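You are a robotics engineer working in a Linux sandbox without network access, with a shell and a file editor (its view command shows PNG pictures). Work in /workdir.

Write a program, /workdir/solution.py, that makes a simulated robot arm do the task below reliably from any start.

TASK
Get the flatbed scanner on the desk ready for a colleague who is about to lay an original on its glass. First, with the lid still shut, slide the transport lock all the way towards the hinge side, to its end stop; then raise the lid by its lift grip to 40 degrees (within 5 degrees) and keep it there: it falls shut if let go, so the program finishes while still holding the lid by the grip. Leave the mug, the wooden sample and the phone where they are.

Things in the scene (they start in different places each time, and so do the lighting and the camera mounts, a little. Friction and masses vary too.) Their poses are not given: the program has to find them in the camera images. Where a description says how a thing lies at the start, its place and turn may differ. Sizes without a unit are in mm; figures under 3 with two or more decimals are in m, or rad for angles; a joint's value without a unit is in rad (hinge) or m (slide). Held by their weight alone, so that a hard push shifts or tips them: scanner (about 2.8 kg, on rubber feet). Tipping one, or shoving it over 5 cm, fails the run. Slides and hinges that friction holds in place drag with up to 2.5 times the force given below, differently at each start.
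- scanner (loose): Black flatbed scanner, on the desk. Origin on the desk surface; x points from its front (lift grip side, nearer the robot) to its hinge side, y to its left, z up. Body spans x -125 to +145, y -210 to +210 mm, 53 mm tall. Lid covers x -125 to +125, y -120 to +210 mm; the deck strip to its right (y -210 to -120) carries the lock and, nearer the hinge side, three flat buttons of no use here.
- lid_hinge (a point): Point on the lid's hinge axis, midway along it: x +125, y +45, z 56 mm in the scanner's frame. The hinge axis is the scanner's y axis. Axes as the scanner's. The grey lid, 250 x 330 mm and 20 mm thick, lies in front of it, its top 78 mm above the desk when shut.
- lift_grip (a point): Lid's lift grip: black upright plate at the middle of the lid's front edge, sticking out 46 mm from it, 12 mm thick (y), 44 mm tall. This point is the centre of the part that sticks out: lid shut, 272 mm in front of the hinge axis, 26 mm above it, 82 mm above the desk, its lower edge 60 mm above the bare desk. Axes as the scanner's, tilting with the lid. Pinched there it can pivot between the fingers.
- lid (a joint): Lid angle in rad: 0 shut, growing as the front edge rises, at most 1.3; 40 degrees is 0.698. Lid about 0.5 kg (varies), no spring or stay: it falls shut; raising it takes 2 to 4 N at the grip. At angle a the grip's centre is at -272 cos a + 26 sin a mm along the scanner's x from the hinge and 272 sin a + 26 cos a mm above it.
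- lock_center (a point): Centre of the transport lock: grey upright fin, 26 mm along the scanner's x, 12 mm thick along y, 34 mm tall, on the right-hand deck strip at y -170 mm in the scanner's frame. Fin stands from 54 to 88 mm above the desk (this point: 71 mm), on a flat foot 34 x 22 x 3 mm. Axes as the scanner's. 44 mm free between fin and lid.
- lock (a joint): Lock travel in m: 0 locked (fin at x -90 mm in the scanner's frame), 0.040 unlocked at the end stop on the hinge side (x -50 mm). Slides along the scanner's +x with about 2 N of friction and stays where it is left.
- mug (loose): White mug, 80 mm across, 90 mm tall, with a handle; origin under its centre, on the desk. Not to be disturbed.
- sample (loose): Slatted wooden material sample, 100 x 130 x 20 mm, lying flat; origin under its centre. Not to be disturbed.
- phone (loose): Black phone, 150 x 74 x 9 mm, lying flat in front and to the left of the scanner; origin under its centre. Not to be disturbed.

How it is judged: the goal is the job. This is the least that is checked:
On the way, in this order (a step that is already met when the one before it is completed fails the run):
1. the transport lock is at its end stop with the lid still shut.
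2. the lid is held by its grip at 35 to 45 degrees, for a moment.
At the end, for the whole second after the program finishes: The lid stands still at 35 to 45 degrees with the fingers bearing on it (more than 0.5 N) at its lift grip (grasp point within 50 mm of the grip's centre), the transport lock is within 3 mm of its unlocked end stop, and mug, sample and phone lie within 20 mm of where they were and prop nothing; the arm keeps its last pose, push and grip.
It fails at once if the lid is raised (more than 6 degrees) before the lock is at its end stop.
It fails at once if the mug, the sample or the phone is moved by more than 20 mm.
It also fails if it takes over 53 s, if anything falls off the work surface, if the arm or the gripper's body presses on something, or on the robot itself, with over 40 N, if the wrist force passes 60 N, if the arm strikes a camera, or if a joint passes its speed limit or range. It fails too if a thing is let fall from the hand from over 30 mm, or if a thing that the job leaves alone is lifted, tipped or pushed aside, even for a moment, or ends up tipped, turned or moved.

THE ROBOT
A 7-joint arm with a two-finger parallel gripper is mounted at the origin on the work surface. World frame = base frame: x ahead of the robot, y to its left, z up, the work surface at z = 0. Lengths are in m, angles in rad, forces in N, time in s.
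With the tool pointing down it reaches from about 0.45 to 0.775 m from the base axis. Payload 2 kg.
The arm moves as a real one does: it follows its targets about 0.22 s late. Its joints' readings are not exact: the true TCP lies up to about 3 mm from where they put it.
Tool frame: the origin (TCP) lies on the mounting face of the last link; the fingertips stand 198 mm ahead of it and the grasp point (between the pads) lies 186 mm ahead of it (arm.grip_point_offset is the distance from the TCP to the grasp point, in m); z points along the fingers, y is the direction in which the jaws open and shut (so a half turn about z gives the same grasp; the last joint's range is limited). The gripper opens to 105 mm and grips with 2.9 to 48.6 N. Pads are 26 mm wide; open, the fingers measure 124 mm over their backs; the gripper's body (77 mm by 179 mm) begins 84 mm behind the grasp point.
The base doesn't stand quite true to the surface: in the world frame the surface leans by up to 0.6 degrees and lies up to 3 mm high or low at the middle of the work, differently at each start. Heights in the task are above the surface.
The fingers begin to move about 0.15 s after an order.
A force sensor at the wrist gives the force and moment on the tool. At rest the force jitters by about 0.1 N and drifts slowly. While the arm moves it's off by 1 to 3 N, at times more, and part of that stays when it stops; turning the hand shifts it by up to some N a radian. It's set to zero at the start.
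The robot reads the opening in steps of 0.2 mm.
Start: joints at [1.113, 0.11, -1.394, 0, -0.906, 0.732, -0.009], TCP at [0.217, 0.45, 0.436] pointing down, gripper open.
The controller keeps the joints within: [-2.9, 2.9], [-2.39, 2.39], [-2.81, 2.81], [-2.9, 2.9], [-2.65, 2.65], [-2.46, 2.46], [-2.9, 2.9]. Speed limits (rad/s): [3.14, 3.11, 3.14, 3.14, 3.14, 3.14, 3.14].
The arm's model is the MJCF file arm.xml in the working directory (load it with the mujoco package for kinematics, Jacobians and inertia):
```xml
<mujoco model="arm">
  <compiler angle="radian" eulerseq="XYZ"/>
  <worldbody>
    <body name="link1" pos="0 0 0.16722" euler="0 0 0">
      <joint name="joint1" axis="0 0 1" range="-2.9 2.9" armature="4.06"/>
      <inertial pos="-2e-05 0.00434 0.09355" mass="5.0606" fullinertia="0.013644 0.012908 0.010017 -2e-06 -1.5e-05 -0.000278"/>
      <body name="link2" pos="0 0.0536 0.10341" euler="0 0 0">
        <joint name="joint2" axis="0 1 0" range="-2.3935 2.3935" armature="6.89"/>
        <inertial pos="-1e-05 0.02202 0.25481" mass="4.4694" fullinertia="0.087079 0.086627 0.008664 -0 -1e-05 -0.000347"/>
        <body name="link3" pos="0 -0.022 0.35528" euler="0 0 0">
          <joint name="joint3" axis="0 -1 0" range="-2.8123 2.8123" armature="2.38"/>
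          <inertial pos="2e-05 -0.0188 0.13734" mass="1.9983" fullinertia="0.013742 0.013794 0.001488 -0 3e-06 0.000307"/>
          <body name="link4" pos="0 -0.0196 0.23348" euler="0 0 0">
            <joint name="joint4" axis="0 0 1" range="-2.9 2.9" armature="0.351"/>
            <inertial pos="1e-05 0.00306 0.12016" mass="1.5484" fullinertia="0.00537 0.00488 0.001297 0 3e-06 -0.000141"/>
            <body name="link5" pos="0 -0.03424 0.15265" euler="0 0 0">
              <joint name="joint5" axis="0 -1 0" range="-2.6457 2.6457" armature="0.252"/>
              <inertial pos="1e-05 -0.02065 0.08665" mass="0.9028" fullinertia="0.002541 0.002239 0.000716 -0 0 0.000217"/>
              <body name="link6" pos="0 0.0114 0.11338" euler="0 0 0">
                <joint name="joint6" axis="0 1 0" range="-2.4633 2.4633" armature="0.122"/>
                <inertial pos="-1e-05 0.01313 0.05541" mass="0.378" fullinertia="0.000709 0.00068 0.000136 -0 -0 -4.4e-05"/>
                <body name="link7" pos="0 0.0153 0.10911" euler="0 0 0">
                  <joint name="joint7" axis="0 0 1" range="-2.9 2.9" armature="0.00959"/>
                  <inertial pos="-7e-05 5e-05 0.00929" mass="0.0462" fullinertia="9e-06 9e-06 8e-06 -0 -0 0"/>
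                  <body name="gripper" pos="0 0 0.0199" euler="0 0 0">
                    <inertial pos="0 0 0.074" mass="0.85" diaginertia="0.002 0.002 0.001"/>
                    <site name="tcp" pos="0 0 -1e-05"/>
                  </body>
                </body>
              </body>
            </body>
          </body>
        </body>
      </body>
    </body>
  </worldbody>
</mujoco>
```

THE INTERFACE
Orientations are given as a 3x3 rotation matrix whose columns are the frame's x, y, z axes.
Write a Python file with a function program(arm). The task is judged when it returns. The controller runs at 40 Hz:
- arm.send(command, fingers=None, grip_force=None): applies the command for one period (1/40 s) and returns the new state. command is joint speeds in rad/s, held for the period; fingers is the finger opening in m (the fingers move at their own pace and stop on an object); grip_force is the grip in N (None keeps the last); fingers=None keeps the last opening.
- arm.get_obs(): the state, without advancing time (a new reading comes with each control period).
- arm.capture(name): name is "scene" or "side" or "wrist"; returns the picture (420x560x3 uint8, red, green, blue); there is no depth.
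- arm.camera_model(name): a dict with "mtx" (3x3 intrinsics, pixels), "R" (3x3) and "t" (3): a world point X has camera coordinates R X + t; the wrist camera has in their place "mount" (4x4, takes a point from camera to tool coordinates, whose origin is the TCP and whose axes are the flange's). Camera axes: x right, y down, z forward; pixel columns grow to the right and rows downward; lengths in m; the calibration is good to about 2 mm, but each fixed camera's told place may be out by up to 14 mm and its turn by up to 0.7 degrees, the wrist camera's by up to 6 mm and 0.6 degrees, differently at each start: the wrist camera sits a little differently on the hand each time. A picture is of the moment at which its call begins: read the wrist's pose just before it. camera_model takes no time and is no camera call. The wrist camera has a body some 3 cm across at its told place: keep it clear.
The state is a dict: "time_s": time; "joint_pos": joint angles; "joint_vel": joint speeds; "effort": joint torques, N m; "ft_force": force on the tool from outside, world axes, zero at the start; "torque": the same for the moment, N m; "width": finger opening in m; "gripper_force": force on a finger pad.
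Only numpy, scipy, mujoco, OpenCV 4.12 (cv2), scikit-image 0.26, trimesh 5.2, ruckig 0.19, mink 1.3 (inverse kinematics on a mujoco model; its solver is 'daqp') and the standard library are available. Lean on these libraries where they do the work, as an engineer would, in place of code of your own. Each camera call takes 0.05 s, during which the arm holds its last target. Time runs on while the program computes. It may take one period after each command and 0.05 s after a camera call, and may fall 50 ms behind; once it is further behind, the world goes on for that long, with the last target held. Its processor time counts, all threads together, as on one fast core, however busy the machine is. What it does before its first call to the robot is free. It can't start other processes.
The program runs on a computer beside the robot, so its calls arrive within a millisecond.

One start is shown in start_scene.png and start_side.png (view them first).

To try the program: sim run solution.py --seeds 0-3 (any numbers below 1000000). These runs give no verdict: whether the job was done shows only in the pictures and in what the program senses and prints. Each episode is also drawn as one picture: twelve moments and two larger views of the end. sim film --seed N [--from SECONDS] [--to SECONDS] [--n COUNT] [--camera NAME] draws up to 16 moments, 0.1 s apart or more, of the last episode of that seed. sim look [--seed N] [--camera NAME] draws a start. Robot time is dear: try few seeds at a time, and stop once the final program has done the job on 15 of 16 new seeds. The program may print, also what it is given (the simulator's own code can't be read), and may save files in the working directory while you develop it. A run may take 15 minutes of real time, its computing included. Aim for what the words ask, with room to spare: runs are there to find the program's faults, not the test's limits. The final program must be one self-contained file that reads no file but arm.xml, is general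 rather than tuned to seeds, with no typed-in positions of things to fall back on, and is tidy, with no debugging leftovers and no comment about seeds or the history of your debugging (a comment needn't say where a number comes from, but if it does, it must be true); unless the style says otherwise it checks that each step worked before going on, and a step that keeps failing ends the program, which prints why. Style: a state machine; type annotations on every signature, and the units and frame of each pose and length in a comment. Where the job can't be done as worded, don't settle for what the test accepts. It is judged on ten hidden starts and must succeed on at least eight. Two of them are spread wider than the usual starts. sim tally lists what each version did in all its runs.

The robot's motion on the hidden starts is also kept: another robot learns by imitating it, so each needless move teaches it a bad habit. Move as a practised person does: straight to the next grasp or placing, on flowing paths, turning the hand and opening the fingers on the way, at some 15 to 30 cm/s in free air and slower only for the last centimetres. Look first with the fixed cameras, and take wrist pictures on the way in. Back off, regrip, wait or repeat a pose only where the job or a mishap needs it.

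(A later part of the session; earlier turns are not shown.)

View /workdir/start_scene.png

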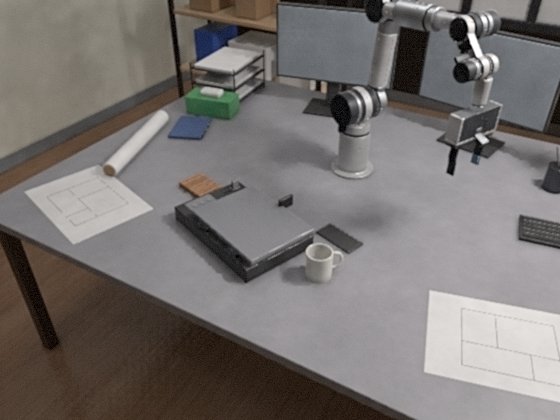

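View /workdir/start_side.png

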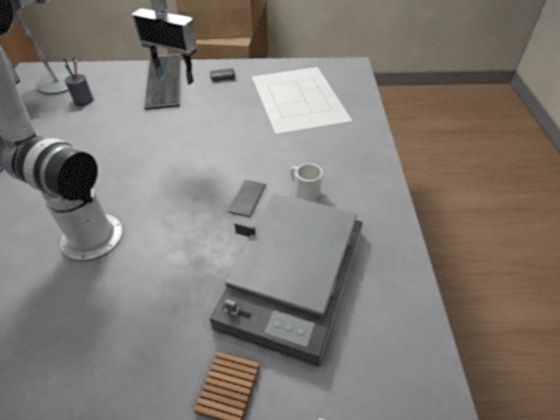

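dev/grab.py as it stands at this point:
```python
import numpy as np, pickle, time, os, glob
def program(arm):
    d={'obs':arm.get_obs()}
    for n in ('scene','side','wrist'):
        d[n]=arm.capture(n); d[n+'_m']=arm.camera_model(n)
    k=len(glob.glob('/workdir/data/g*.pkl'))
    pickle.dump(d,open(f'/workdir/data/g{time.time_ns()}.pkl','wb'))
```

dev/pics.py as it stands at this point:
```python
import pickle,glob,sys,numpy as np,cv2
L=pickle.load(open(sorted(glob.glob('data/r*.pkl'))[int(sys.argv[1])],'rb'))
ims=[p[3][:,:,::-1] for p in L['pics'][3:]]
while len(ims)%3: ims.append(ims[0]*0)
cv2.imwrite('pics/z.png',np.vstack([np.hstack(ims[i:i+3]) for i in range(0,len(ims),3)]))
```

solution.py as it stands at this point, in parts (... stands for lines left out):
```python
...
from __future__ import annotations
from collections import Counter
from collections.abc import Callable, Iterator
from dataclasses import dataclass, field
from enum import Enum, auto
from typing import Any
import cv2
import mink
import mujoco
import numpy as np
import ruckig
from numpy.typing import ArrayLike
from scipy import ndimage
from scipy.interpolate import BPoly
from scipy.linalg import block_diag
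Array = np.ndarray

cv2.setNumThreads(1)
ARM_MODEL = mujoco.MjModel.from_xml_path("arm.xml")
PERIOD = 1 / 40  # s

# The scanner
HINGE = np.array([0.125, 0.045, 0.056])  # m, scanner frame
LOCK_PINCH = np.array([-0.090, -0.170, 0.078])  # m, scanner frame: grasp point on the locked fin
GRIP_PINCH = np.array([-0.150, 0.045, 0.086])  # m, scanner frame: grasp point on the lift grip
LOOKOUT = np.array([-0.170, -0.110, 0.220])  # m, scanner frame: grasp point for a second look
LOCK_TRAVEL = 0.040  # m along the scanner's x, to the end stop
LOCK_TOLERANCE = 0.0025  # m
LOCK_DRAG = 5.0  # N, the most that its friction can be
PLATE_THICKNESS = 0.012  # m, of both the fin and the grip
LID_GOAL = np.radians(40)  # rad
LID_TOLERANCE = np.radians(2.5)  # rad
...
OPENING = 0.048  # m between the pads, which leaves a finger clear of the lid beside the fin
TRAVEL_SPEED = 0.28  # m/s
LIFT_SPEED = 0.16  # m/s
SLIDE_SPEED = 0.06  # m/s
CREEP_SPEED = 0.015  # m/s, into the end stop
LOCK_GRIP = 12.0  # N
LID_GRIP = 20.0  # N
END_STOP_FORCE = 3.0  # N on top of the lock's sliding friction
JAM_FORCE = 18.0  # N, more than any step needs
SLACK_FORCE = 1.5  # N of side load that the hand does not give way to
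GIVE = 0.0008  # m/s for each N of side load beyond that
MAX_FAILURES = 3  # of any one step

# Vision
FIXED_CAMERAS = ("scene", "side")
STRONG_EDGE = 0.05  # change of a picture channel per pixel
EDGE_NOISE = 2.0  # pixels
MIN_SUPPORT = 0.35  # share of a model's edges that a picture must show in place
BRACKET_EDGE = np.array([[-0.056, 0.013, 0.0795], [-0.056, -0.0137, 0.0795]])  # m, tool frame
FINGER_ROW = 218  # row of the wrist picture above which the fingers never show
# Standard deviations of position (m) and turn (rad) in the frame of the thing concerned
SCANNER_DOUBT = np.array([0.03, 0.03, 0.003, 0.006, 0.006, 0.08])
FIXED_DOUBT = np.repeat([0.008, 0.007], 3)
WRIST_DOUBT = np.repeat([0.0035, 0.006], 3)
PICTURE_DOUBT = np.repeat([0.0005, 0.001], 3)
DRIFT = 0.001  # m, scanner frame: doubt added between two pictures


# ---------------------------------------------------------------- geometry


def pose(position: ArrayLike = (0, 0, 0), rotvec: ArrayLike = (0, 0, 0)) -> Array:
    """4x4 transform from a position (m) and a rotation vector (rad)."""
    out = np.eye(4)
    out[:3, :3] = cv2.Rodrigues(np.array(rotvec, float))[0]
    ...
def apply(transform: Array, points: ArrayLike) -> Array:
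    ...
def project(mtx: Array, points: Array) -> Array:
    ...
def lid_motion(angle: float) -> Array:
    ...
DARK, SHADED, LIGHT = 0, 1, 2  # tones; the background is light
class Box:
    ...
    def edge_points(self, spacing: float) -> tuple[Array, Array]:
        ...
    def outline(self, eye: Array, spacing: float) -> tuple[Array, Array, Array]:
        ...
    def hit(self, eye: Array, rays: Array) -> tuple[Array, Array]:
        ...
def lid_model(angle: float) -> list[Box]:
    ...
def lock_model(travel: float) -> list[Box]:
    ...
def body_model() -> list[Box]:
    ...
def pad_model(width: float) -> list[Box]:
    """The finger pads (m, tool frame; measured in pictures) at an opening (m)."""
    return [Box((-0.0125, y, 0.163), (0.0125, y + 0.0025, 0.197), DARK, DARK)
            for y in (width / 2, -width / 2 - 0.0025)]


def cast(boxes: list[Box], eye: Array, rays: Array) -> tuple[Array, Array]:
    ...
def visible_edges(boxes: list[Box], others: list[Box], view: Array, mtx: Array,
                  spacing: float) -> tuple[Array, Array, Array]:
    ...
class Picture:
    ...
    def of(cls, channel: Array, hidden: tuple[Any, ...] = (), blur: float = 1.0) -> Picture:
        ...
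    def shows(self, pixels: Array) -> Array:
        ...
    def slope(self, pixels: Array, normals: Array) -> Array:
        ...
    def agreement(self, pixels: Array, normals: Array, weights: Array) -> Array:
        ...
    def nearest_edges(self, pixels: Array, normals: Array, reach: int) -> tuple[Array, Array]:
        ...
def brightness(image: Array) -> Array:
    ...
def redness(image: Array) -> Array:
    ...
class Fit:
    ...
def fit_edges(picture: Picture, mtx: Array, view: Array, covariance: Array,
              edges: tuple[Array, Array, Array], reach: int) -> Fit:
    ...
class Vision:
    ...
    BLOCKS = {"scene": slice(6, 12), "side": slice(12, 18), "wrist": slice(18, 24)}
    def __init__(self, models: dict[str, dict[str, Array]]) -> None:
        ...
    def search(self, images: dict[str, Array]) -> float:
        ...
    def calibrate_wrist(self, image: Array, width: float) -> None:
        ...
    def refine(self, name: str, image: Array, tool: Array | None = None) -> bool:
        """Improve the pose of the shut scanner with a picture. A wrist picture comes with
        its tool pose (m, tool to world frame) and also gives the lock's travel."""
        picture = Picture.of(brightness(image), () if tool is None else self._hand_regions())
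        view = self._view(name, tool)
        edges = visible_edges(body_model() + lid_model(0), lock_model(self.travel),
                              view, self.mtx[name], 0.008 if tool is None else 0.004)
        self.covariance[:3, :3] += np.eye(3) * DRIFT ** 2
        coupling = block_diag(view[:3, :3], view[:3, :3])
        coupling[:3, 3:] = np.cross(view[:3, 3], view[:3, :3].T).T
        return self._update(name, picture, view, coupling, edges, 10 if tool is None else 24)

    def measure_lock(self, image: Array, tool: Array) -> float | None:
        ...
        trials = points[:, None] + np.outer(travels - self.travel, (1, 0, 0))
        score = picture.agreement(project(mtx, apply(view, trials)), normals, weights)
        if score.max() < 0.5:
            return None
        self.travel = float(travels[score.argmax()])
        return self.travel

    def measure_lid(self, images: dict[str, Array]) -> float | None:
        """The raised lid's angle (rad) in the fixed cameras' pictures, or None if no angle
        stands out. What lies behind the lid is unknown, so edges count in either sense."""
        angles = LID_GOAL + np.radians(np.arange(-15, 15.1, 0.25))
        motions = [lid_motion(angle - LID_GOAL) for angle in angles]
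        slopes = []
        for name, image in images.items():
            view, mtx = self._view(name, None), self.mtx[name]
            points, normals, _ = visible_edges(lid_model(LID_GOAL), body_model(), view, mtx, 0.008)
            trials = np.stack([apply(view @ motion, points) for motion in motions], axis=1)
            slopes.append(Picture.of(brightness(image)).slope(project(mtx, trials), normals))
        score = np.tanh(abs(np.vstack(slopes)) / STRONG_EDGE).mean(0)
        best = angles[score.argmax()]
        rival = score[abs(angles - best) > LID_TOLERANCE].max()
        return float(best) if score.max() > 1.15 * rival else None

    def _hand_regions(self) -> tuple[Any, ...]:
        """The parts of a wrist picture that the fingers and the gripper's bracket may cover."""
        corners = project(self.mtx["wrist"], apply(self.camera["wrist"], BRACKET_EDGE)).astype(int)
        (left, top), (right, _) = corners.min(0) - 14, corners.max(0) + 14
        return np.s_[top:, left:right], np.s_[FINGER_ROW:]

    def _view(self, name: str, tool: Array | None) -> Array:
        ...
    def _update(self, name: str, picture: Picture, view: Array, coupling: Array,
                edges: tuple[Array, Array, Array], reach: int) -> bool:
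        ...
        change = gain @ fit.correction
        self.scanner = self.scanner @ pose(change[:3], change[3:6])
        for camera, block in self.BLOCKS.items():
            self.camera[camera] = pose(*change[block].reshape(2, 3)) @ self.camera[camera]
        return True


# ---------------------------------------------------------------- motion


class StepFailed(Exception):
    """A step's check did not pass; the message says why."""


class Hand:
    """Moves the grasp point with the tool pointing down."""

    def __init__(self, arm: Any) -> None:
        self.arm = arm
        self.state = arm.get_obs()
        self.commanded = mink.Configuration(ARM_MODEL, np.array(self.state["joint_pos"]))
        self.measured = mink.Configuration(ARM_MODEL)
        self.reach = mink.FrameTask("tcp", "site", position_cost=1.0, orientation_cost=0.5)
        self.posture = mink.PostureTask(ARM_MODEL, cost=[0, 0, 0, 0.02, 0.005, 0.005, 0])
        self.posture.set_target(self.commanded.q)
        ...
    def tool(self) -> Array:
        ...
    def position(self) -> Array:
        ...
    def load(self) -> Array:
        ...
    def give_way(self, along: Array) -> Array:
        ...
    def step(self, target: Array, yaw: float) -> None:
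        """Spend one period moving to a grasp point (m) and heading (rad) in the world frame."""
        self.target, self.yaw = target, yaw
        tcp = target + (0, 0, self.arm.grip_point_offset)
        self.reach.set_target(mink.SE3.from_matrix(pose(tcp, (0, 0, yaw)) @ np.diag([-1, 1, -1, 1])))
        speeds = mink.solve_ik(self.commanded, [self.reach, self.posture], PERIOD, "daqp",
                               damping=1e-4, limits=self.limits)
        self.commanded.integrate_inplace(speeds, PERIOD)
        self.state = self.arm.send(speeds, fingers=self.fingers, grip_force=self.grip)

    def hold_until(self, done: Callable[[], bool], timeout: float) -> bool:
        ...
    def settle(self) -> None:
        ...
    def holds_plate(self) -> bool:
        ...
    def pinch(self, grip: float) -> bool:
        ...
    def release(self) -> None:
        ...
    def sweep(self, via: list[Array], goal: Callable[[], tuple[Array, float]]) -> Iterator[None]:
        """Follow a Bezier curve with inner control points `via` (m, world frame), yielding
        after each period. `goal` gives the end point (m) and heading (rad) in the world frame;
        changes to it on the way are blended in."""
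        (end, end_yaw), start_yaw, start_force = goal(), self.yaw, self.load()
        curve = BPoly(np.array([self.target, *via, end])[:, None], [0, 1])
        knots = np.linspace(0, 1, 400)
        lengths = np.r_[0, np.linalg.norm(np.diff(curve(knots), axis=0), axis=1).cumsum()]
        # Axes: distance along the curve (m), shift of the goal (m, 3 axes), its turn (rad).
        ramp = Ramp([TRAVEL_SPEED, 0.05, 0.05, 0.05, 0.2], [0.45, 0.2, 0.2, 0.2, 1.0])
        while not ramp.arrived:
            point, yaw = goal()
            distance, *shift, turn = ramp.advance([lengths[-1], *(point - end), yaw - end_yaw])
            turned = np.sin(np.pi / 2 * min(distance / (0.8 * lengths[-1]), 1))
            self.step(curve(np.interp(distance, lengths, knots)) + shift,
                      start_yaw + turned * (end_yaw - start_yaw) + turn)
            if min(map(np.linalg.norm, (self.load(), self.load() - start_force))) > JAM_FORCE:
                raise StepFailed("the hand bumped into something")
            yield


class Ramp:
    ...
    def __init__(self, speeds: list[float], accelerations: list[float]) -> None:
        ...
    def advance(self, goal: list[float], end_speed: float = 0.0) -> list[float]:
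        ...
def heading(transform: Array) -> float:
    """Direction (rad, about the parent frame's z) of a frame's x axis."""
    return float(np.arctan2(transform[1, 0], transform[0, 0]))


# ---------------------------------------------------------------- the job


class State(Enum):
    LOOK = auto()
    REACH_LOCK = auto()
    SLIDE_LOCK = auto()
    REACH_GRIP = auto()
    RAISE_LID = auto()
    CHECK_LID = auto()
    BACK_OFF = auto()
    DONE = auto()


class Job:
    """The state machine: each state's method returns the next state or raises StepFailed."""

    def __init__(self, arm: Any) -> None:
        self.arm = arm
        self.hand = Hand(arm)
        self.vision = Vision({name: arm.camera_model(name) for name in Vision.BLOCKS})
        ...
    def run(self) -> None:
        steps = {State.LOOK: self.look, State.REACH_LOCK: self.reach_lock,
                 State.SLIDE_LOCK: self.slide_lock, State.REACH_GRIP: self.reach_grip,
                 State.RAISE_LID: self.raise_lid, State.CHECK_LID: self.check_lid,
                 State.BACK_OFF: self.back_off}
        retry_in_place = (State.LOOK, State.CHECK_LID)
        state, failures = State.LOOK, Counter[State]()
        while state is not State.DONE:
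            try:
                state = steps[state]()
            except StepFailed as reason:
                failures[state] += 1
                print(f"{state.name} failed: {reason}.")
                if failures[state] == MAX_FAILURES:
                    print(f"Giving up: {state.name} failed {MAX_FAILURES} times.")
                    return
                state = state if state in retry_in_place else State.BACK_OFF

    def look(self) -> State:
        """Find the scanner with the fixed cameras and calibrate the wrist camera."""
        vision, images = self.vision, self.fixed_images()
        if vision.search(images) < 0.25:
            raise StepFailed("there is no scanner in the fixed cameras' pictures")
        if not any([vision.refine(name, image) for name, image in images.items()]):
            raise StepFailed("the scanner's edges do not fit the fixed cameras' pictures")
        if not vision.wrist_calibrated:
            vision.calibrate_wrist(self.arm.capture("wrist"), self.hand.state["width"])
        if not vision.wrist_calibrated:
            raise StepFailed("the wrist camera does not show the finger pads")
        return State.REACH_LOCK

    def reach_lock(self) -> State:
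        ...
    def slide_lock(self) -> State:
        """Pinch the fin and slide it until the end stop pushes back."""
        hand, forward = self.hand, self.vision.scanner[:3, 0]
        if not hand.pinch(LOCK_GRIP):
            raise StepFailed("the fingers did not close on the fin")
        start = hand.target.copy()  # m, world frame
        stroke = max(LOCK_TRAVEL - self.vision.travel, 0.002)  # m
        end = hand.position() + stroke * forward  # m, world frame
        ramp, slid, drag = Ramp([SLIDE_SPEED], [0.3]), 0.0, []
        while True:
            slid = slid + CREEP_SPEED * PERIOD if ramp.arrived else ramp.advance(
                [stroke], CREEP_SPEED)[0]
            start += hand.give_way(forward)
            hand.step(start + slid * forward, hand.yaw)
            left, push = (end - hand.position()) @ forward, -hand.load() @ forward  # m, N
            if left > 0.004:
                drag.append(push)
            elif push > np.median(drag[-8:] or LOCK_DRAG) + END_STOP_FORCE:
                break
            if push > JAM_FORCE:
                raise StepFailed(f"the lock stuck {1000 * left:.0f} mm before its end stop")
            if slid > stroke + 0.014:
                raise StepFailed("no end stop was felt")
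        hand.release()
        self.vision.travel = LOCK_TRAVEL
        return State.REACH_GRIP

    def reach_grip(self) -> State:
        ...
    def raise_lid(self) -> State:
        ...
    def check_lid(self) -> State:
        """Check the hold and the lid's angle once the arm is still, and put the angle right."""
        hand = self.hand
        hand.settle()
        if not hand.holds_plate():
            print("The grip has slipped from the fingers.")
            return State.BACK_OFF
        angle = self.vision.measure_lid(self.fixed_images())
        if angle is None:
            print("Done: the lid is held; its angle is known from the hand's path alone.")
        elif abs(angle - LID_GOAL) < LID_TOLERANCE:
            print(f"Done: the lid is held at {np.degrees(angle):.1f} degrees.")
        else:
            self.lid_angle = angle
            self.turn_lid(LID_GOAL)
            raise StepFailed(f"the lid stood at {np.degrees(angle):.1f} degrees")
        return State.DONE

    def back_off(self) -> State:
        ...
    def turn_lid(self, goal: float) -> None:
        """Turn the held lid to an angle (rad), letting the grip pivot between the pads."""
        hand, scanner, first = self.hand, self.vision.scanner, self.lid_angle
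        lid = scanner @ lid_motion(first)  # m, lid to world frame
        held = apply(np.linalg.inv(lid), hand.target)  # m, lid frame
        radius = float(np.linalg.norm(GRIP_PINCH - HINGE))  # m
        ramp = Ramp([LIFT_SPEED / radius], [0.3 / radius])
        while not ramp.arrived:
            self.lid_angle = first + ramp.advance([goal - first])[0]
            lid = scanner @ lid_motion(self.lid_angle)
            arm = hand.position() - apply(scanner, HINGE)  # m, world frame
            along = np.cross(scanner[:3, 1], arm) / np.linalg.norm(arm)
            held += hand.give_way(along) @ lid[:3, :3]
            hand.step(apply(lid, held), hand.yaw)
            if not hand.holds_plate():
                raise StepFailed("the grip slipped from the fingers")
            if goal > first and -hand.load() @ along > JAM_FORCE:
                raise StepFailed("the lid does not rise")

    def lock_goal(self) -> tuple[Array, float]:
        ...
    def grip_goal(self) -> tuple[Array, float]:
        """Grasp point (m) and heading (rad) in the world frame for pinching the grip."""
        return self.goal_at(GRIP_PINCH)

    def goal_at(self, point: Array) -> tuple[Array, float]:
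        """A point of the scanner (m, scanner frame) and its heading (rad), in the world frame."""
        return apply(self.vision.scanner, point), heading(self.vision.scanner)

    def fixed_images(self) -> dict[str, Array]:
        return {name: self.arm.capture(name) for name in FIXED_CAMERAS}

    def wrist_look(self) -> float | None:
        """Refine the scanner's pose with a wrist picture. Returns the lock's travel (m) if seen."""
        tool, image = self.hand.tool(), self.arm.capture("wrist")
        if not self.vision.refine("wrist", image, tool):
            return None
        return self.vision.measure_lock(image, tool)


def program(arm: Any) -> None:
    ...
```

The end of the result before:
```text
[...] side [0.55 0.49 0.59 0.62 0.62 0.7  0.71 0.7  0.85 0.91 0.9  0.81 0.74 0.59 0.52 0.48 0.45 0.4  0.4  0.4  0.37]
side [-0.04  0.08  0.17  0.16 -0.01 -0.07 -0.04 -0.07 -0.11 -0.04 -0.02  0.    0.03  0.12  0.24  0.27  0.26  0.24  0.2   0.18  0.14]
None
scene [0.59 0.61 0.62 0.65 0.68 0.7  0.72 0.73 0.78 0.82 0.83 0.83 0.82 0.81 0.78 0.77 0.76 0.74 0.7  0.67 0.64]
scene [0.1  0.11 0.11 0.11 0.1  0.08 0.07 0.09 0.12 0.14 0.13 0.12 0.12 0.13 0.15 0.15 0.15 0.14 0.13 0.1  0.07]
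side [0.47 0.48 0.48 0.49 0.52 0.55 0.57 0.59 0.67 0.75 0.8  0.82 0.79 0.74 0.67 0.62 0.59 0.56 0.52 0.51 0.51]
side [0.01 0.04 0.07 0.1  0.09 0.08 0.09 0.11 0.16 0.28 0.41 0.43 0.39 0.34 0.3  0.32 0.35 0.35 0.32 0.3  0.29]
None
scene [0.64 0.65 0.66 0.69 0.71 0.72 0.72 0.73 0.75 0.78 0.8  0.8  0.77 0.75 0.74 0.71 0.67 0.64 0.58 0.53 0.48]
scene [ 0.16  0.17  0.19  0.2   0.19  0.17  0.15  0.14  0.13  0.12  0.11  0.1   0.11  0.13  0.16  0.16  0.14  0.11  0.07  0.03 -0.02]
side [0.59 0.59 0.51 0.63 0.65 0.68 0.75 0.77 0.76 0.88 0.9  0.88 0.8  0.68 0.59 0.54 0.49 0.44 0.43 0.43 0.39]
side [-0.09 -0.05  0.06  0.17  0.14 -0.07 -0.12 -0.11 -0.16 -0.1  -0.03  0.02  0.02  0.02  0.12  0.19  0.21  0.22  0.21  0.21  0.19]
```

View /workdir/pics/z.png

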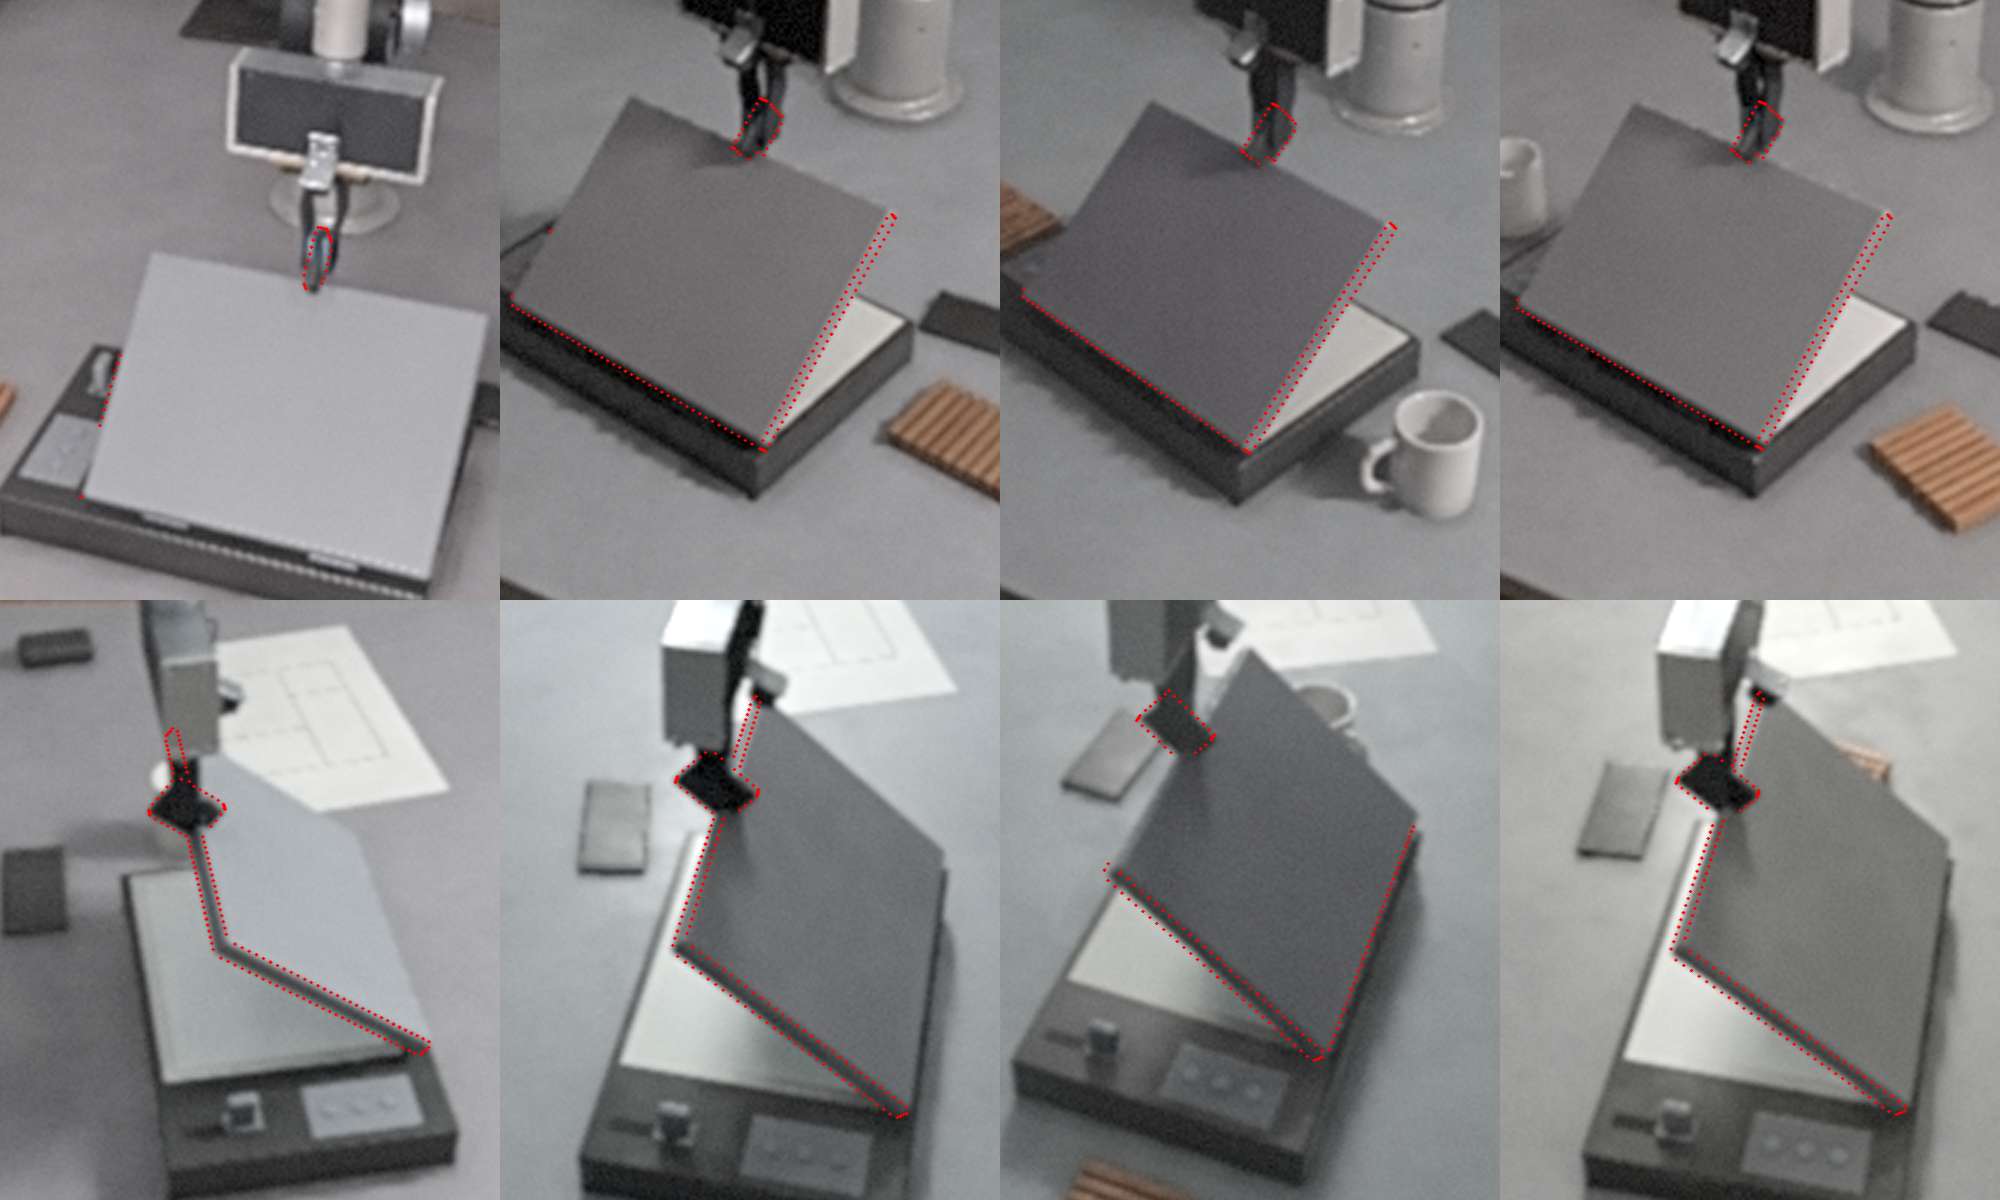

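```bash
cd /workdir; python - <<'E'
s=open('solution.py').read()
def between(a,b,new):
    global s
    i=s.index(a); j=s.index(b,i); s=s[:i]+new+s[j:]
def rep(a,b):
    global s
    assert s.count(a)==1,(a,s.count(a)); s=s.replace(a,b)
between('    def measure_lid','    def _hand_regions','''    def measure_lid(self, image: Array) -> float | None:
        """The raised lid's angle (rad) in the side camera's picture, or None if no angle
        stands out. What lies behind the lid is unknown, so edges count in either sense."""
        view, mtx = self._view("side", None), self.mtx["side"]
        points, normals, _ = visible_edges(lid_model(LID_GOAL), body_model(), view, mtx, 0.008)
        turns = np.radians(np.arange(-15, 15.1, 0.25))
        trials = np.stack([apply(view @ lid_motion(turn), points) for turn in turns], axis=1)
        slopes = Picture.of(brightness(image)).slope(project(mtx, trials), normals)
        score = np.tanh(abs(slopes) / STRONG_EDGE).mean(0)
        if score.max() < np.median(score) + 0.2:
            return None
        return float(LID_GOAL + turns[score.argmax()])

''')
rep("-0.170, 0.078])","-0.170, 0.080])"); rep("0.045, 0.086])","0.045, 0.087])")
rep("y, 0.163), (0.0125, y + 0.0025, 0.197)","y, 0.162), (0.0125, y + 0.0025, 0.196)")
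i=s.index('class State(Enum)'); j=s.index('class Job:'); state=s[i:j]; s=s[:i]+s[j:]
between('# ---------------------------------------------------------------- motion','class Hand','# ---------------------------------------------------------------- motion\n\n\n')
rep('# ---------------------------------------------------------------- geometry',state+'''class StepFailed(Exception):
    """A step's check did not pass: why, and the state that recovers from it."""

    def __init__(self, reason: str, recovery: State = State.BACK_OFF) -> None:
        super().__init__(reason)
        self.recovery = recovery


# ---------------------------------------------------------------- geometry''')
rep('''        retry_in_place = (State.LOOK, State.CHECK_LID)
''','')
rep("except StepFailed as reason","except StepFailed as failure"); rep("failed: {reason}.","failed: {failure}.")
rep("state = state if state in retry_in_place else State.BACK_OFF","state = failure.recovery")
rep('''"there is no scanner in the fixed cameras' pictures")''','''"the fixed cameras show no scanner", State.LOOK)''')
rep('''"the scanner's edges do not fit the fixed cameras' pictures")''','''"the scanner's edges do not fit the pictures", State.LOOK)''')
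rep('''show the finger pads")''','''show the finger pads", State.LOOK)''')
rep('''        vision, images = self.vision, self.fixed_images()
''','''        vision = self.vision
        images = {name: self.arm.capture(name) for name in FIXED_CAMERAS}
''')
between('    def fixed_images','    def wrist_look','')
rep('''            print("The grip has slipped from the fingers.")
            return State.BACK_OFF
''','''            raise StepFailed("the grip slipped from the fingers")
''')
rep("measure_lid(self.fixed_images())",'measure_lid(self.arm.capture("side"))')
rep('''            raise StepFailed(f"the lid stood at {np.degrees(angle):.1f} degrees")''','''            raise StepFailed(f"the lid stood at {np.degrees(angle):.1f} degrees", State.CHECK_LID)''')
rep("self.yaw, self.load()\n","self.yaw, self.state[\"ft_force\"]\n")
rep('''            if min(map(np.linalg.norm, (self.load(), self.load() - start_force))) > JAM_FORCE:
''','''            if np.linalg.norm(self.load()) > max(JAM_FORCE, start_load + 5):
                self.step(self.position(), self.yaw)
                self.settle()
''')
rep('''        (end, end_yaw), start_yaw, start_force = goal(), self.yaw, self.state["ft_force"]
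''','''        end, end_yaw = goal()
        start_yaw, start_load = self.yaw, np.linalg.norm(self.load())  # rad, N
''')
rep('''            slid = slid + CREEP_SPEED * PERIOD if ramp.arrived else ramp.advance(
                [stroke], CREEP_SPEED)[0]
''','''            if ramp.arrived:
                slid += CREEP_SPEED * PERIOD
            else:
                slid = ramp.advance([stroke], CREEP_SPEED)[0]
''')
rep('''            arm = hand.position() - apply(scanner, HINGE)  # m, world frame
            along = np.cross(scanner[:3, 1], arm) / np.linalg.norm(arm)''','''            lever = hand.position() - apply(scanner, HINGE)  # m, world frame
            along = np.cross(scanner[:3, 1], lever) / np.linalg.norm(lever)''')
rep('''        """Improve the pose of the shut scanner with a picture. A wrist picture comes with
        its tool pose (m, tool to world frame) and also gives the lock's travel."""''','''        """Improve the pose of the shut scanner with a picture; a wrist picture comes with its
        tool pose (m, tool to world frame). Returns whether the picture could be used."""''')
rep('''        self.reach.set_target(mink.SE3.from_matrix(pose(tcp, (0, 0, yaw)) @ np.diag([-1, 1, -1, 1])))
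''','''        tool = pose(tcp, (0, 0, yaw)) @ pose(rotvec=(0, np.pi, 0))  # m, tool to world frame
        self.reach.set_target(mink.SE3.from_matrix(tool))
''')
rep("tcp = target + (0, 0, self.arm.grip_point_offset)\n","tcp = target + (0, 0, self.arm.grip_point_offset)  # m, world frame\n")
rep('''BRACKET_EDGE = np.array([[-0.056, 0.013, 0.0795], [-0.056, -0.0137, 0.0795]])  # m, tool frame
FINGER_ROW = 218  # row of the wrist picture above which the fingers never show''','''# m, tool frame: ends of the edge of the gripper's bracket that juts into the wrist picture
BRACKET_EDGE = np.array([[-0.056, 0.013, 0.0795], [-0.056, -0.0137, 0.0795]])
FINGER_ROW = 218  # row of the wrist picture below which the fingers may show''')
open('solution.py','w').write(s)
E
sed -n '395,760p' solution.py; awk 'length>100' solution.py
cat > dev/off.py <<'E'
import sys; sys.path.insert(0,'.')
import solution; from solution import *
import pickle,glob
fe=solution.fit_edges; sup=[]
def f(*a): r=fe(*a); sup.append(round(r.support,2)); return r
solution.fit_edges=f
for g in sorted(glob.glob('data/g*.pkl')):
    d=pickle.load(open(g,'rb')); v=Vision({n:d[n+'_m'] for n in Vision.BLOCKS}); sup.clear()
    a=v.search({n:d[n] for n in FIXED_CAMERAS}); [v.refine(n,d[n]) for n in FIXED_CAMERAS]; v.calibrate_wrist(d['wrist'],d['obs']['width'])
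    print(round(a,2),sup,((np.linalg.inv(v.camera['wrist'])-d['wrist_m']['mount'])[:3,3]*1000).round(1),project(v.mtx['wrist'],apply(v.camera['wrist'],BRACKET_EDGE)).round().ravel())
for f_ in sorted(glob.glob('data/r*.pkl')):
    L=pickle.load(open(f_,'rb')); v=Vision(L['models']); v.scanner=L['scanner']; v.camera=L['camera']
    print(np.degrees(v.measure_lid(L['pics'][-2][3])), v.measure_lid(L['pics'][1][3]))
E
python dev/off.py
```

```text
        travels = np.arange(-0.004, LOCK_TRAVEL + 0.005, 0.0005)
        trials = points[:, None] + np.outer(travels - self.travel, (1, 0, 0))
        score = picture.agreement(project(mtx, apply(view, trials)), normals, weights)
        if score.max() < 0.5:
            return None
        self.travel = float(travels[score.argmax()])
        return self.travel

    def measure_lid(self, image: Array) -> float | None:
        """The raised lid's angle (rad) in the side camera's picture, or None if no angle
        stands out. What lies behind the lid is unknown, so edges count in either sense."""
        view, mtx = self._view("side", None), self.mtx["side"]
        points, normals, _ = visible_edges(lid_model(LID_GOAL), body_model(), view, mtx, 0.008)
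        turns = np.radians(np.arange(-15, 15.1, 0.25))
        trials = np.stack([apply(view @ lid_motion(turn), points) for turn in turns], axis=1)
        slopes = Picture.of(brightness(image)).slope(project(mtx, trials), normals)
        score = np.tanh(abs(slopes) / STRONG_EDGE).mean(0)
        if score.max() < np.median(score) + 0.2:
            return None
        return float(LID_GOAL + turns[score.argmax()])

    def _hand_regions(self) -> tuple[Any, ...]:
        """The parts of a wrist picture that the fingers and the gripper's bracket may cover."""
        corners = project(self.mtx["wrist"], apply(self.camera["wrist"], BRACKET_EDGE)).astype(int)
        (left, top), (right, _) = corners.min(0) - 14, corners.max(0) + 14
        return np.s_[top:, left:right], np.s_[FINGER_ROW:]

    def _view(self, name: str, tool: Array | None) -> Array:
        """Transform (m) from the scanner frame to a camera's frame."""
        mount = pose() if tool is None else np.linalg.inv(tool)
        return self.camera[name] @ mount @ self.scanner

    def _update(self, name: str, picture: Picture, view: Array, coupling: Array,
                edges: tuple[Array, Array, Array], reach: int) -> bool:
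        """Fit edges and, if enough of them are found, share the correction out between the
        scanner (`coupling` takes its motion to the camera frame) and the camera."""
        observe = np.hstack([coupling, np.zeros((6, 18))])
        observe[:, self.BLOCKS[name]] = np.eye(6)
        before = observe @ self.covariance @ observe.T + np.diag(PICTURE_DOUBT ** 2)
        fit = fit_edges(picture, self.mtx[name], view, before, edges, reach)
        if fit.support < MIN_SUPPORT:
            return False
        after = np.linalg.inv(np.linalg.inv(before) + fit.information)
        gain = self.covariance @ observe.T @ np.linalg.inv(before)
        self.covariance -= gain @ (before - after) @ gain.T
        change = gain @ fit.correction
        self.scanner = self.scanner @ pose(change[:3], change[3:6])
        for camera, block in self.BLOCKS.items():
            self.camera[camera] = pose(*change[block].reshape(2, 3)) @ self.camera[camera]
        return True


# ---------------------------------------------------------------- motion


class Hand:
    """Moves the grasp point with the tool pointing down."""

    def __init__(self, arm: Any) -> None:
        self.arm = arm
        self.state = arm.get_obs()
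        self.commanded = mink.Configuration(ARM_MODEL, np.array(self.state["joint_pos"]))
        self.measured = mink.Configuration(ARM_MODEL)
        self.reach = mink.FrameTask("tcp", "site", position_cost=1.0, orientation_cost=0.5)
        self.posture = mink.PostureTask(ARM_MODEL, cost=[0, 0, 0, 0.02, 0.005, 0.005, 0])
        self.posture.set_target(self.commanded.q)
        self.limits = [mink.ConfigurationLimit(ARM_MODEL), mink.VelocityLimit(
            ARM_MODEL, {f"joint{n}": 2.0 for n in range(1, 8)})]  # rad/s
        self.target = self.position()  # m, world frame: commanded grasp point
        self.yaw = heading(-self.tool())  # rad, world frame: commanded heading of the tool's -x
        self.fingers: float | None = None  # m, commanded opening
        self.grip = LOCK_GRIP  # N
        self.free_force = np.zeros(3)  # N, world frame: what the sensor reads with no contact

    def tool(self) -> Array:
        """Measured pose (m, tool to world frame)."""
        self.measured.update(self.state["joint_pos"])
        return self.measured.get_transform_frame_to_world("tcp", "site").as_matrix()

    def position(self) -> Array:
        """Measured grasp point (m, world frame)."""
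        return apply(self.tool(), (0, 0, self.arm.grip_point_offset))

    def load(self) -> Array:
        """Force on the hand from contact (N, world frame)."""
        return self.state["ft_force"] - self.free_force

    def give_way(self, along: Array) -> Array:
        """One period's shift (m) that eases the load across a unit direction, world frame."""
        across = self.load() - along * (self.load() @ along)
        size = max(float(np.linalg.norm(across)), SLACK_FORCE)
        return across * (1 - SLACK_FORCE / size) * GIVE * PERIOD

    def step(self, target: Array, yaw: float) -> None:
        """Spend one period moving to a grasp point (m) and heading (rad) in the world frame."""
        self.target, self.yaw = target, yaw
        tcp = target + (0, 0, self.arm.grip_point_offset)  # m, world frame
        tool = pose(tcp, (0, 0, yaw)) @ pose(rotvec=(0, np.pi, 0))  # m, tool to world frame
        self.reach.set_target(mink.SE3.from_matrix(tool))
        speeds = mink.solve_ik(self.commanded, [self.reach, self.posture], PERIOD, "daqp",
                               damping=1e-4, limits=self.limits)
        self.commanded.integrate_inplace(speeds, PERIOD)
        self.state = self.arm.send(speeds, fingers=self.fingers, grip_force=self.grip)

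    def hold_until(self, done: Callable[[], bool], timeout: float) -> bool:
        """Keep the target until `done` or for `timeout` (s). Returns whether it was done."""
        for _ in range(round(timeout / PERIOD)):
            if done():
                return True
            self.step(self.target, self.yaw)
        return done()

    def settle(self) -> None:
        """Wait for the arm to catch up with its target."""
        self.hold_until(lambda: np.abs(self.state["joint_vel"]).max() < 0.01, 1.0)

    def holds_plate(self) -> bool:
        """Whether the fingers press on something as thick as the fin or the grip."""
        return (abs(self.state["width"] - PLATE_THICKNESS) < 0.003
                and self.state["gripper_force"] > self.grip / 2)

    def pinch(self, grip: float) -> bool:
        """Close with a force (N). Returns whether a plate is held."""
        self.fingers, self.grip = 0.0, grip
        self.hold_until(lambda: self.state["width"] < OPENING - 0.010, 1.0)
        self.free_force = np.array(self.state["ft_force"])
        return self.hold_until(self.holds_plate, 1.0)

    def release(self) -> None:
        """Start opening and wait until the pads are off the plate."""
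        self.fingers = OPENING
        if not self.hold_until(lambda: self.state["width"] > PLATE_THICKNESS + 0.002, 1.0):
            raise StepFailed("the fingers did not open")

    def sweep(self, via: list[Array], goal: Callable[[], tuple[Array, float]]) -> Iterator[None]:
        """Follow a Bezier curve with inner control points `via` (m, world frame), yielding
        after each period. `goal` gives the end point (m) and heading (rad) in the world frame;
        changes to it on the way are blended in."""
        end, end_yaw = goal()
        start_yaw, start_load = self.yaw, np.linalg.norm(self.load())  # rad, N
        curve = BPoly(np.array([self.target, *via, end])[:, None], [0, 1])
        knots = np.linspace(0, 1, 400)
        lengths = np.r_[0, np.linalg.norm(np.diff(curve(knots), axis=0), axis=1).cumsum()]
        # Axes: distance along the curve (m), shift of the goal (m, 3 axes), its turn (rad).
        ramp = Ramp([TRAVEL_SPEED, 0.05, 0.05, 0.05, 0.2], [0.45, 0.2, 0.2, 0.2, 1.0])
        while not ramp.arrived:
            point, yaw = goal()
            distance, *shift, turn = ramp.advance([lengths[-1], *(point - end), yaw - end_yaw])
            turned = np.sin(np.pi / 2 * min(distance / (0.8 * lengths[-1]), 1))
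            self.step(curve(np.interp(distance, lengths, knots)) + shift,
                      start_yaw + turned * (end_yaw - start_yaw) + turn)
            if np.linalg.norm(self.load()) > max(JAM_FORCE, start_load + 5):
                self.step(self.position(), self.yaw)
                self.settle()
                raise StepFailed("the hand bumped into something")
            yield


class Ramp:
    """Jerk-limited motion of independent axes that start at zero and at rest."""

    def __init__(self, speeds: list[float], accelerations: list[float]) -> None:
        self.planner = ruckig.Ruckig(len(speeds), PERIOD)
        self.input = ruckig.InputParameter(len(speeds))
        self.output = ruckig.OutputParameter(len(speeds))
        self.input.current_position = [0.0] * len(speeds)
        self.input.max_velocity, self.input.max_acceleration = speeds, accelerations
        self.input.max_jerk = [8 * limit for limit in accelerations]
        self.input.synchronization = ruckig.Synchronization.No
        self.arrived = False

    def advance(self, goal: list[float], end_speed: float = 0.0) -> list[float]:
        """The positions one period nearer to `goal`, which is reached at `end_speed`."""
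        self.input.target_position = goal
        self.input.target_velocity = [end_speed] * len(goal)
        self.arrived = self.planner.update(self.input, self.output) == ruckig.Result.Finished
        self.output.pass_to_input(self.input)
        return self.output.new_position


def heading(transform: Array) -> float:
    """Direction (rad, about the parent frame's z) of a frame's x axis."""
    return float(np.arctan2(transform[1, 0], transform[0, 0]))


# ---------------------------------------------------------------- the job


class Job:
    """The state machine: each state's method returns the next state or raises StepFailed."""

    def __init__(self, arm: Any) -> None:
        self.arm = arm
        self.hand = Hand(arm)
        self.vision = Vision({name: arm.camera_model(name) for name in Vision.BLOCKS})
        self.lid_angle = 0.0  # rad, as commanded

    def run(self) -> None:
        steps = {State.LOOK: self.look, State.REACH_LOCK: self.reach_lock,
                 State.SLIDE_LOCK: self.slide_lock, State.REACH_GRIP: self.reach_grip,
                 State.RAISE_LID: self.raise_lid, State.CHECK_LID: self.check_lid,
                 State.BACK_OFF: self.back_off}
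        state, failures = State.LOOK, Counter[State]()
        while state is not State.DONE:
            try:
                state = steps[state]()
            except StepFailed as failure:
                failures[state] += 1
                print(f"{state.name} failed: {failure}.")
                if failures[state] == MAX_FAILURES:
                    print(f"Giving up: {state.name} failed {MAX_FAILURES} times.")
                    return
                state = failure.recovery

    def look(self) -> State:
        """Find the scanner with the fixed cameras and calibrate the wrist camera."""
        vision = self.vision
        images = {name: self.arm.capture(name) for name in FIXED_CAMERAS}
        if vision.search(images) < 0.25:
            raise StepFailed("the fixed cameras show no scanner", State.LOOK)
        if not any([vision.refine(name, image) for name, image in images.items()]):
            raise StepFailed("the scanner's edges do not fit the pictures", State.LOOK)
        if not vision.wrist_calibrated:
            vision.calibrate_wrist(self.arm.capture("wrist"), self.hand.state["width"])
        if not vision.wrist_calibrated:
            raise StepFailed("the wrist camera does not show the finger pads", State.LOOK)
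        return State.REACH_LOCK

    def reach_lock(self) -> State:
        """Swoop down astride the fin from the front, looking at it on the way."""
        hand, seen = self.hand, False
        end, _ = self.lock_goal()
        gap = end - hand.target  # m, world frame
        via = [hand.target + gap * (1 / 3, 1 / 3, 0),
               end + self.vision.scanner[:3, :3] @ (-0.07, 0, -gap[2])]
        looks = [0.25, 0.18, 0.12]  # m from the fin
        hand.fingers = OPENING
        for _ in hand.sweep(via, self.lock_goal):
            if looks and np.linalg.norm(hand.position() - end) < looks[0]:
                looks.pop(0)
                seen |= self.wrist_look() is not None
                if not looks and not seen:
                    raise StepFailed("the wrist camera did not find the lock")
        return State.SLIDE_LOCK

    def slide_lock(self) -> State:
        """Pinch the fin and slide it until the end stop pushes back."""
        hand, forward = self.hand, self.vision.scanner[:3, 0]
        if not hand.pinch(LOCK_GRIP):
            raise StepFailed("the fingers did not close on the fin")
        start = hand.target.copy()  # m, world frame
        stroke = max(LOCK_TRAVEL - self.vision.travel, 0.002)  # m
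        end = hand.position() + stroke * forward  # m, world frame
        ramp, slid, drag = Ramp([SLIDE_SPEED], [0.3]), 0.0, []
        while True:
            if ramp.arrived:
                slid += CREEP_SPEED * PERIOD
            else:
                slid = ramp.advance([stroke], CREEP_SPEED)[0]
            start += hand.give_way(forward)
            hand.step(start + slid * forward, hand.yaw)
            left, push = (end - hand.position()) @ forward, -hand.load() @ forward  # m, N
            if left > 0.004:
                drag.append(push)
            elif push > np.median(drag[-8:] or LOCK_DRAG) + END_STOP_FORCE:
                break
            if push > JAM_FORCE:
                raise StepFailed(f"the lock stuck {1000 * left:.0f} mm before its end stop")
            if slid > stroke + 0.014:
                raise StepFailed("no end stop was felt")
        hand.release()
        self.vision.travel = LOCK_TRAVEL
        return State.REACH_GRIP

    def reach_grip(self) -> State:
        """Hop over the lid and down astride the grip, checking the lock on the way."""
        hand, looked = self.hand, False
        end, _ = self.grip_goal()
        crest = end[2] + 0.110  # m, world frame: height of the control points
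        via = [np.r_[hand.target[:2], crest], np.r_[end[:2], crest]]
        for _ in hand.sweep(via, self.grip_goal):
            if not looked and np.linalg.norm((hand.position() - end)[:2]) < 0.11:
                looked, travel = True, self.wrist_look()
                if travel is not None and travel < LOCK_TRAVEL - LOCK_TOLERANCE:
                    raise StepFailed(f"the lock shows a travel of only {1000 * travel:.1f} mm")
        return State.RAISE_LID

    def raise_lid(self) -> State:
        """Pinch the grip and carry it round the hinge."""
        if not self.hand.pinch(LID_GRIP):
            raise StepFailed("the fingers did not close on the grip")
        self.turn_lid(LID_GOAL)
        return State.CHECK_LID

    def check_lid(self) -> State:
        """Check the hold and the lid's angle once the arm is still, and put the angle right."""
        hand = self.hand
        hand.settle()
        if not hand.holds_plate():
            raise StepFailed("the grip slipped from the fingers")
        angle = self.vision.measure_lid(self.arm.capture("side"))
        if angle is None:
            print("Done: the lid is held; its angle is known from the hand's path alone.")
        elif abs(angle - LID_GOAL) < LID_TOLERANCE:
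            print(f"Done: the lid is held at {np.degrees(angle):.1f} degrees.")
        else:
            self.lid_angle = angle
            self.turn_lid(LID_GOAL)
            raise StepFailed(f"the lid stood at {np.degrees(angle):.1f} degrees", State.CHECK_LID)
        return State.DONE

    def back_off(self) -> State:
        """After a mishap: put the lid down, let go, rise and see what is left to do."""
        hand = self.hand
        if self.lid_angle > 0 and hand.holds_plate():
            self.turn_lid(0.0)
            hand.settle()
        self.lid_angle = 0.0
        hand.release()
        end, _ = self.goal_at(LOOKOUT)
        above = np.r_[hand.target[:2], max(end[2], hand.target[2])]  # m, world frame
        for _ in hand.sweep([above, above], lambda: self.goal_at(LOOKOUT)):
            pass
        hand.settle()
        travel = self.wrist_look()
        if travel is None:
            return State.LOOK
        return State.REACH_LOCK if travel < LOCK_TRAVEL - LOCK_TOLERANCE else State.REACH_GRIP

    def turn_lid(self, goal: float) -> None:
        """Turn the held lid to an angle (rad), letting the grip pivot between the pads."""
        hand, scanner, first = self.hand, self.vision.scanner, self.lid_angle
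        lid = scanner @ lid_motion(first)  # m, lid to world frame
        held = apply(np.linalg.inv(lid), hand.target)  # m, lid frame
        radius = float(np.linalg.norm(GRIP_PINCH - HINGE))  # m
        ramp = Ramp([LIFT_SPEED / radius], [0.3 / radius])
        while not ramp.arrived:
            self.lid_angle = first + ramp.advance([goal - first])[0]
            lid = scanner @ lid_motion(self.lid_angle)
            lever = hand.position() - apply(scanner, HINGE)  # m, world frame
            along = np.cross(scanner[:3, 1], lever) / np.linalg.norm(lever)
            held += hand.give_way(along) @ lid[:3, :3]
            hand.step(apply(lid, held), hand.yaw)
            if not hand.holds_plate():
                raise StepFailed("the grip slipped from the fingers")
            if goal > first and -hand.load() @ along > JAM_FORCE:
                raise StepFailed("the lid does not rise")

    def lock_goal(self) -> tuple[Array, float]:
        """Grasp point (m) and heading (rad) in the world frame for pinching the fin."""
        return self.goal_at(LOCK_PINCH + (self.vision.travel, 0, 0))

    def grip_goal(self) -> tuple[Array, float]:
        """Grasp point (m) and heading (rad) in the world frame for pinching the grip."""
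        return self.goal_at(GRIP_PINCH)

    def goal_at(self, point: Array) -> tuple[Array, float]:
        """A point of the scanner (m, scanner frame) and its heading (rad), in the world frame."""
        return apply(self.vision.scanner, point), heading(self.vision.scanner)

    def wrist_look(self) -> float | None:
        """Refine the scanner's pose with a wrist picture. Returns the lock's travel (m) if seen."""
        tool, image = self.hand.tool(), self.arm.capture("wrist")
        if not self.vision.refine("wrist", image, tool):
            return None
        return self.vision.measure_lock(image, tool)
        """Distance (pixels) along each normal to an edge within reach, and its strength (0 to 1)."""
0.44 [0.91, 0.88, 0.96] [-2.7 -3.8  0.3] [217. 208. 409. 208.]
0.55 [0.81, 0.78, 0.6] [-3.4  1.6  1.4] [256. 215. 450. 214.]
0.55 [0.85, 0.68, 0.74] [-4.5  0.5 -1.1] [251. 218. 437. 219.]
0.56 [0.8, 0.7, 0.64] [-0.2  0.1  2.3] [245. 193. 444. 193.]
0.57 [0.92, 0.6, 0.69] [ 3.5  1.2 -2.4] [255. 160. 443. 160.]
0.54 [0.72, 0.67, 0.57] [ 0.8  0.3 -3.1] [249. 178. 433. 179.]
0.58 [0.84, 0.88, 0.54] [-0.7  1.4  4. ] [254. 200. 459. 200.]
0.5 [0.83, 0.74, 0.8] [-1.8 -2.1  0.9] [231. 202. 425. 203.]
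0.54 [0.82, 0.63, 0.77] [-0.5 -1.6  1.1] [233. 194. 428. 194.]
0.49 [0.93, 0.72, 0.64] [-0.3  1.9  1.2] [259. 192. 455. 192.]
0.58 [0.76, 0.51, 0.78] [-4.7  1.1 -2.2] [256. 218. 439. 218.]
0.53 [0.8, 0.6, 0.94] [-3.4 -3.2 -3.3] [224. 207. 404. 207.]
0.51 [0.8, 0.69, 0.66] [ 1.3 -0.3  3.4] [240. 184. 445. 184.]
0.58 [0.84, 0.8, 0.6] [-0.5  2.4  2.3] [264. 195. 464. 196.]
0.46 [0.84, 0.79, 0.65] [-2.8  1.1  0.4] [253. 209. 445. 209.]
0.53 [0.88, 0.82, 0.93] [ 0.3 -4.9  3.3] [205. 192. 408. 192.]
0.53 [0.85, 0.79, 0.72] [-3.5 -1.2  2.6] [236. 218. 434. 218.]
0.57 [0.74, 0.8, 0.69] [ 2.7 -1.   3.7] [236. 173. 443. 174.]
0.55 [0.78, 0.78, 0.61] [-3.6  0.5  3.2] [249. 220. 449. 220.]
0.58 [0.79, 0.59, 0.83] [-1.7 -2.7 -0.1] [226. 200. 416. 201.]
39.5 None
39.5 None
40.75 None
39.75 None
```

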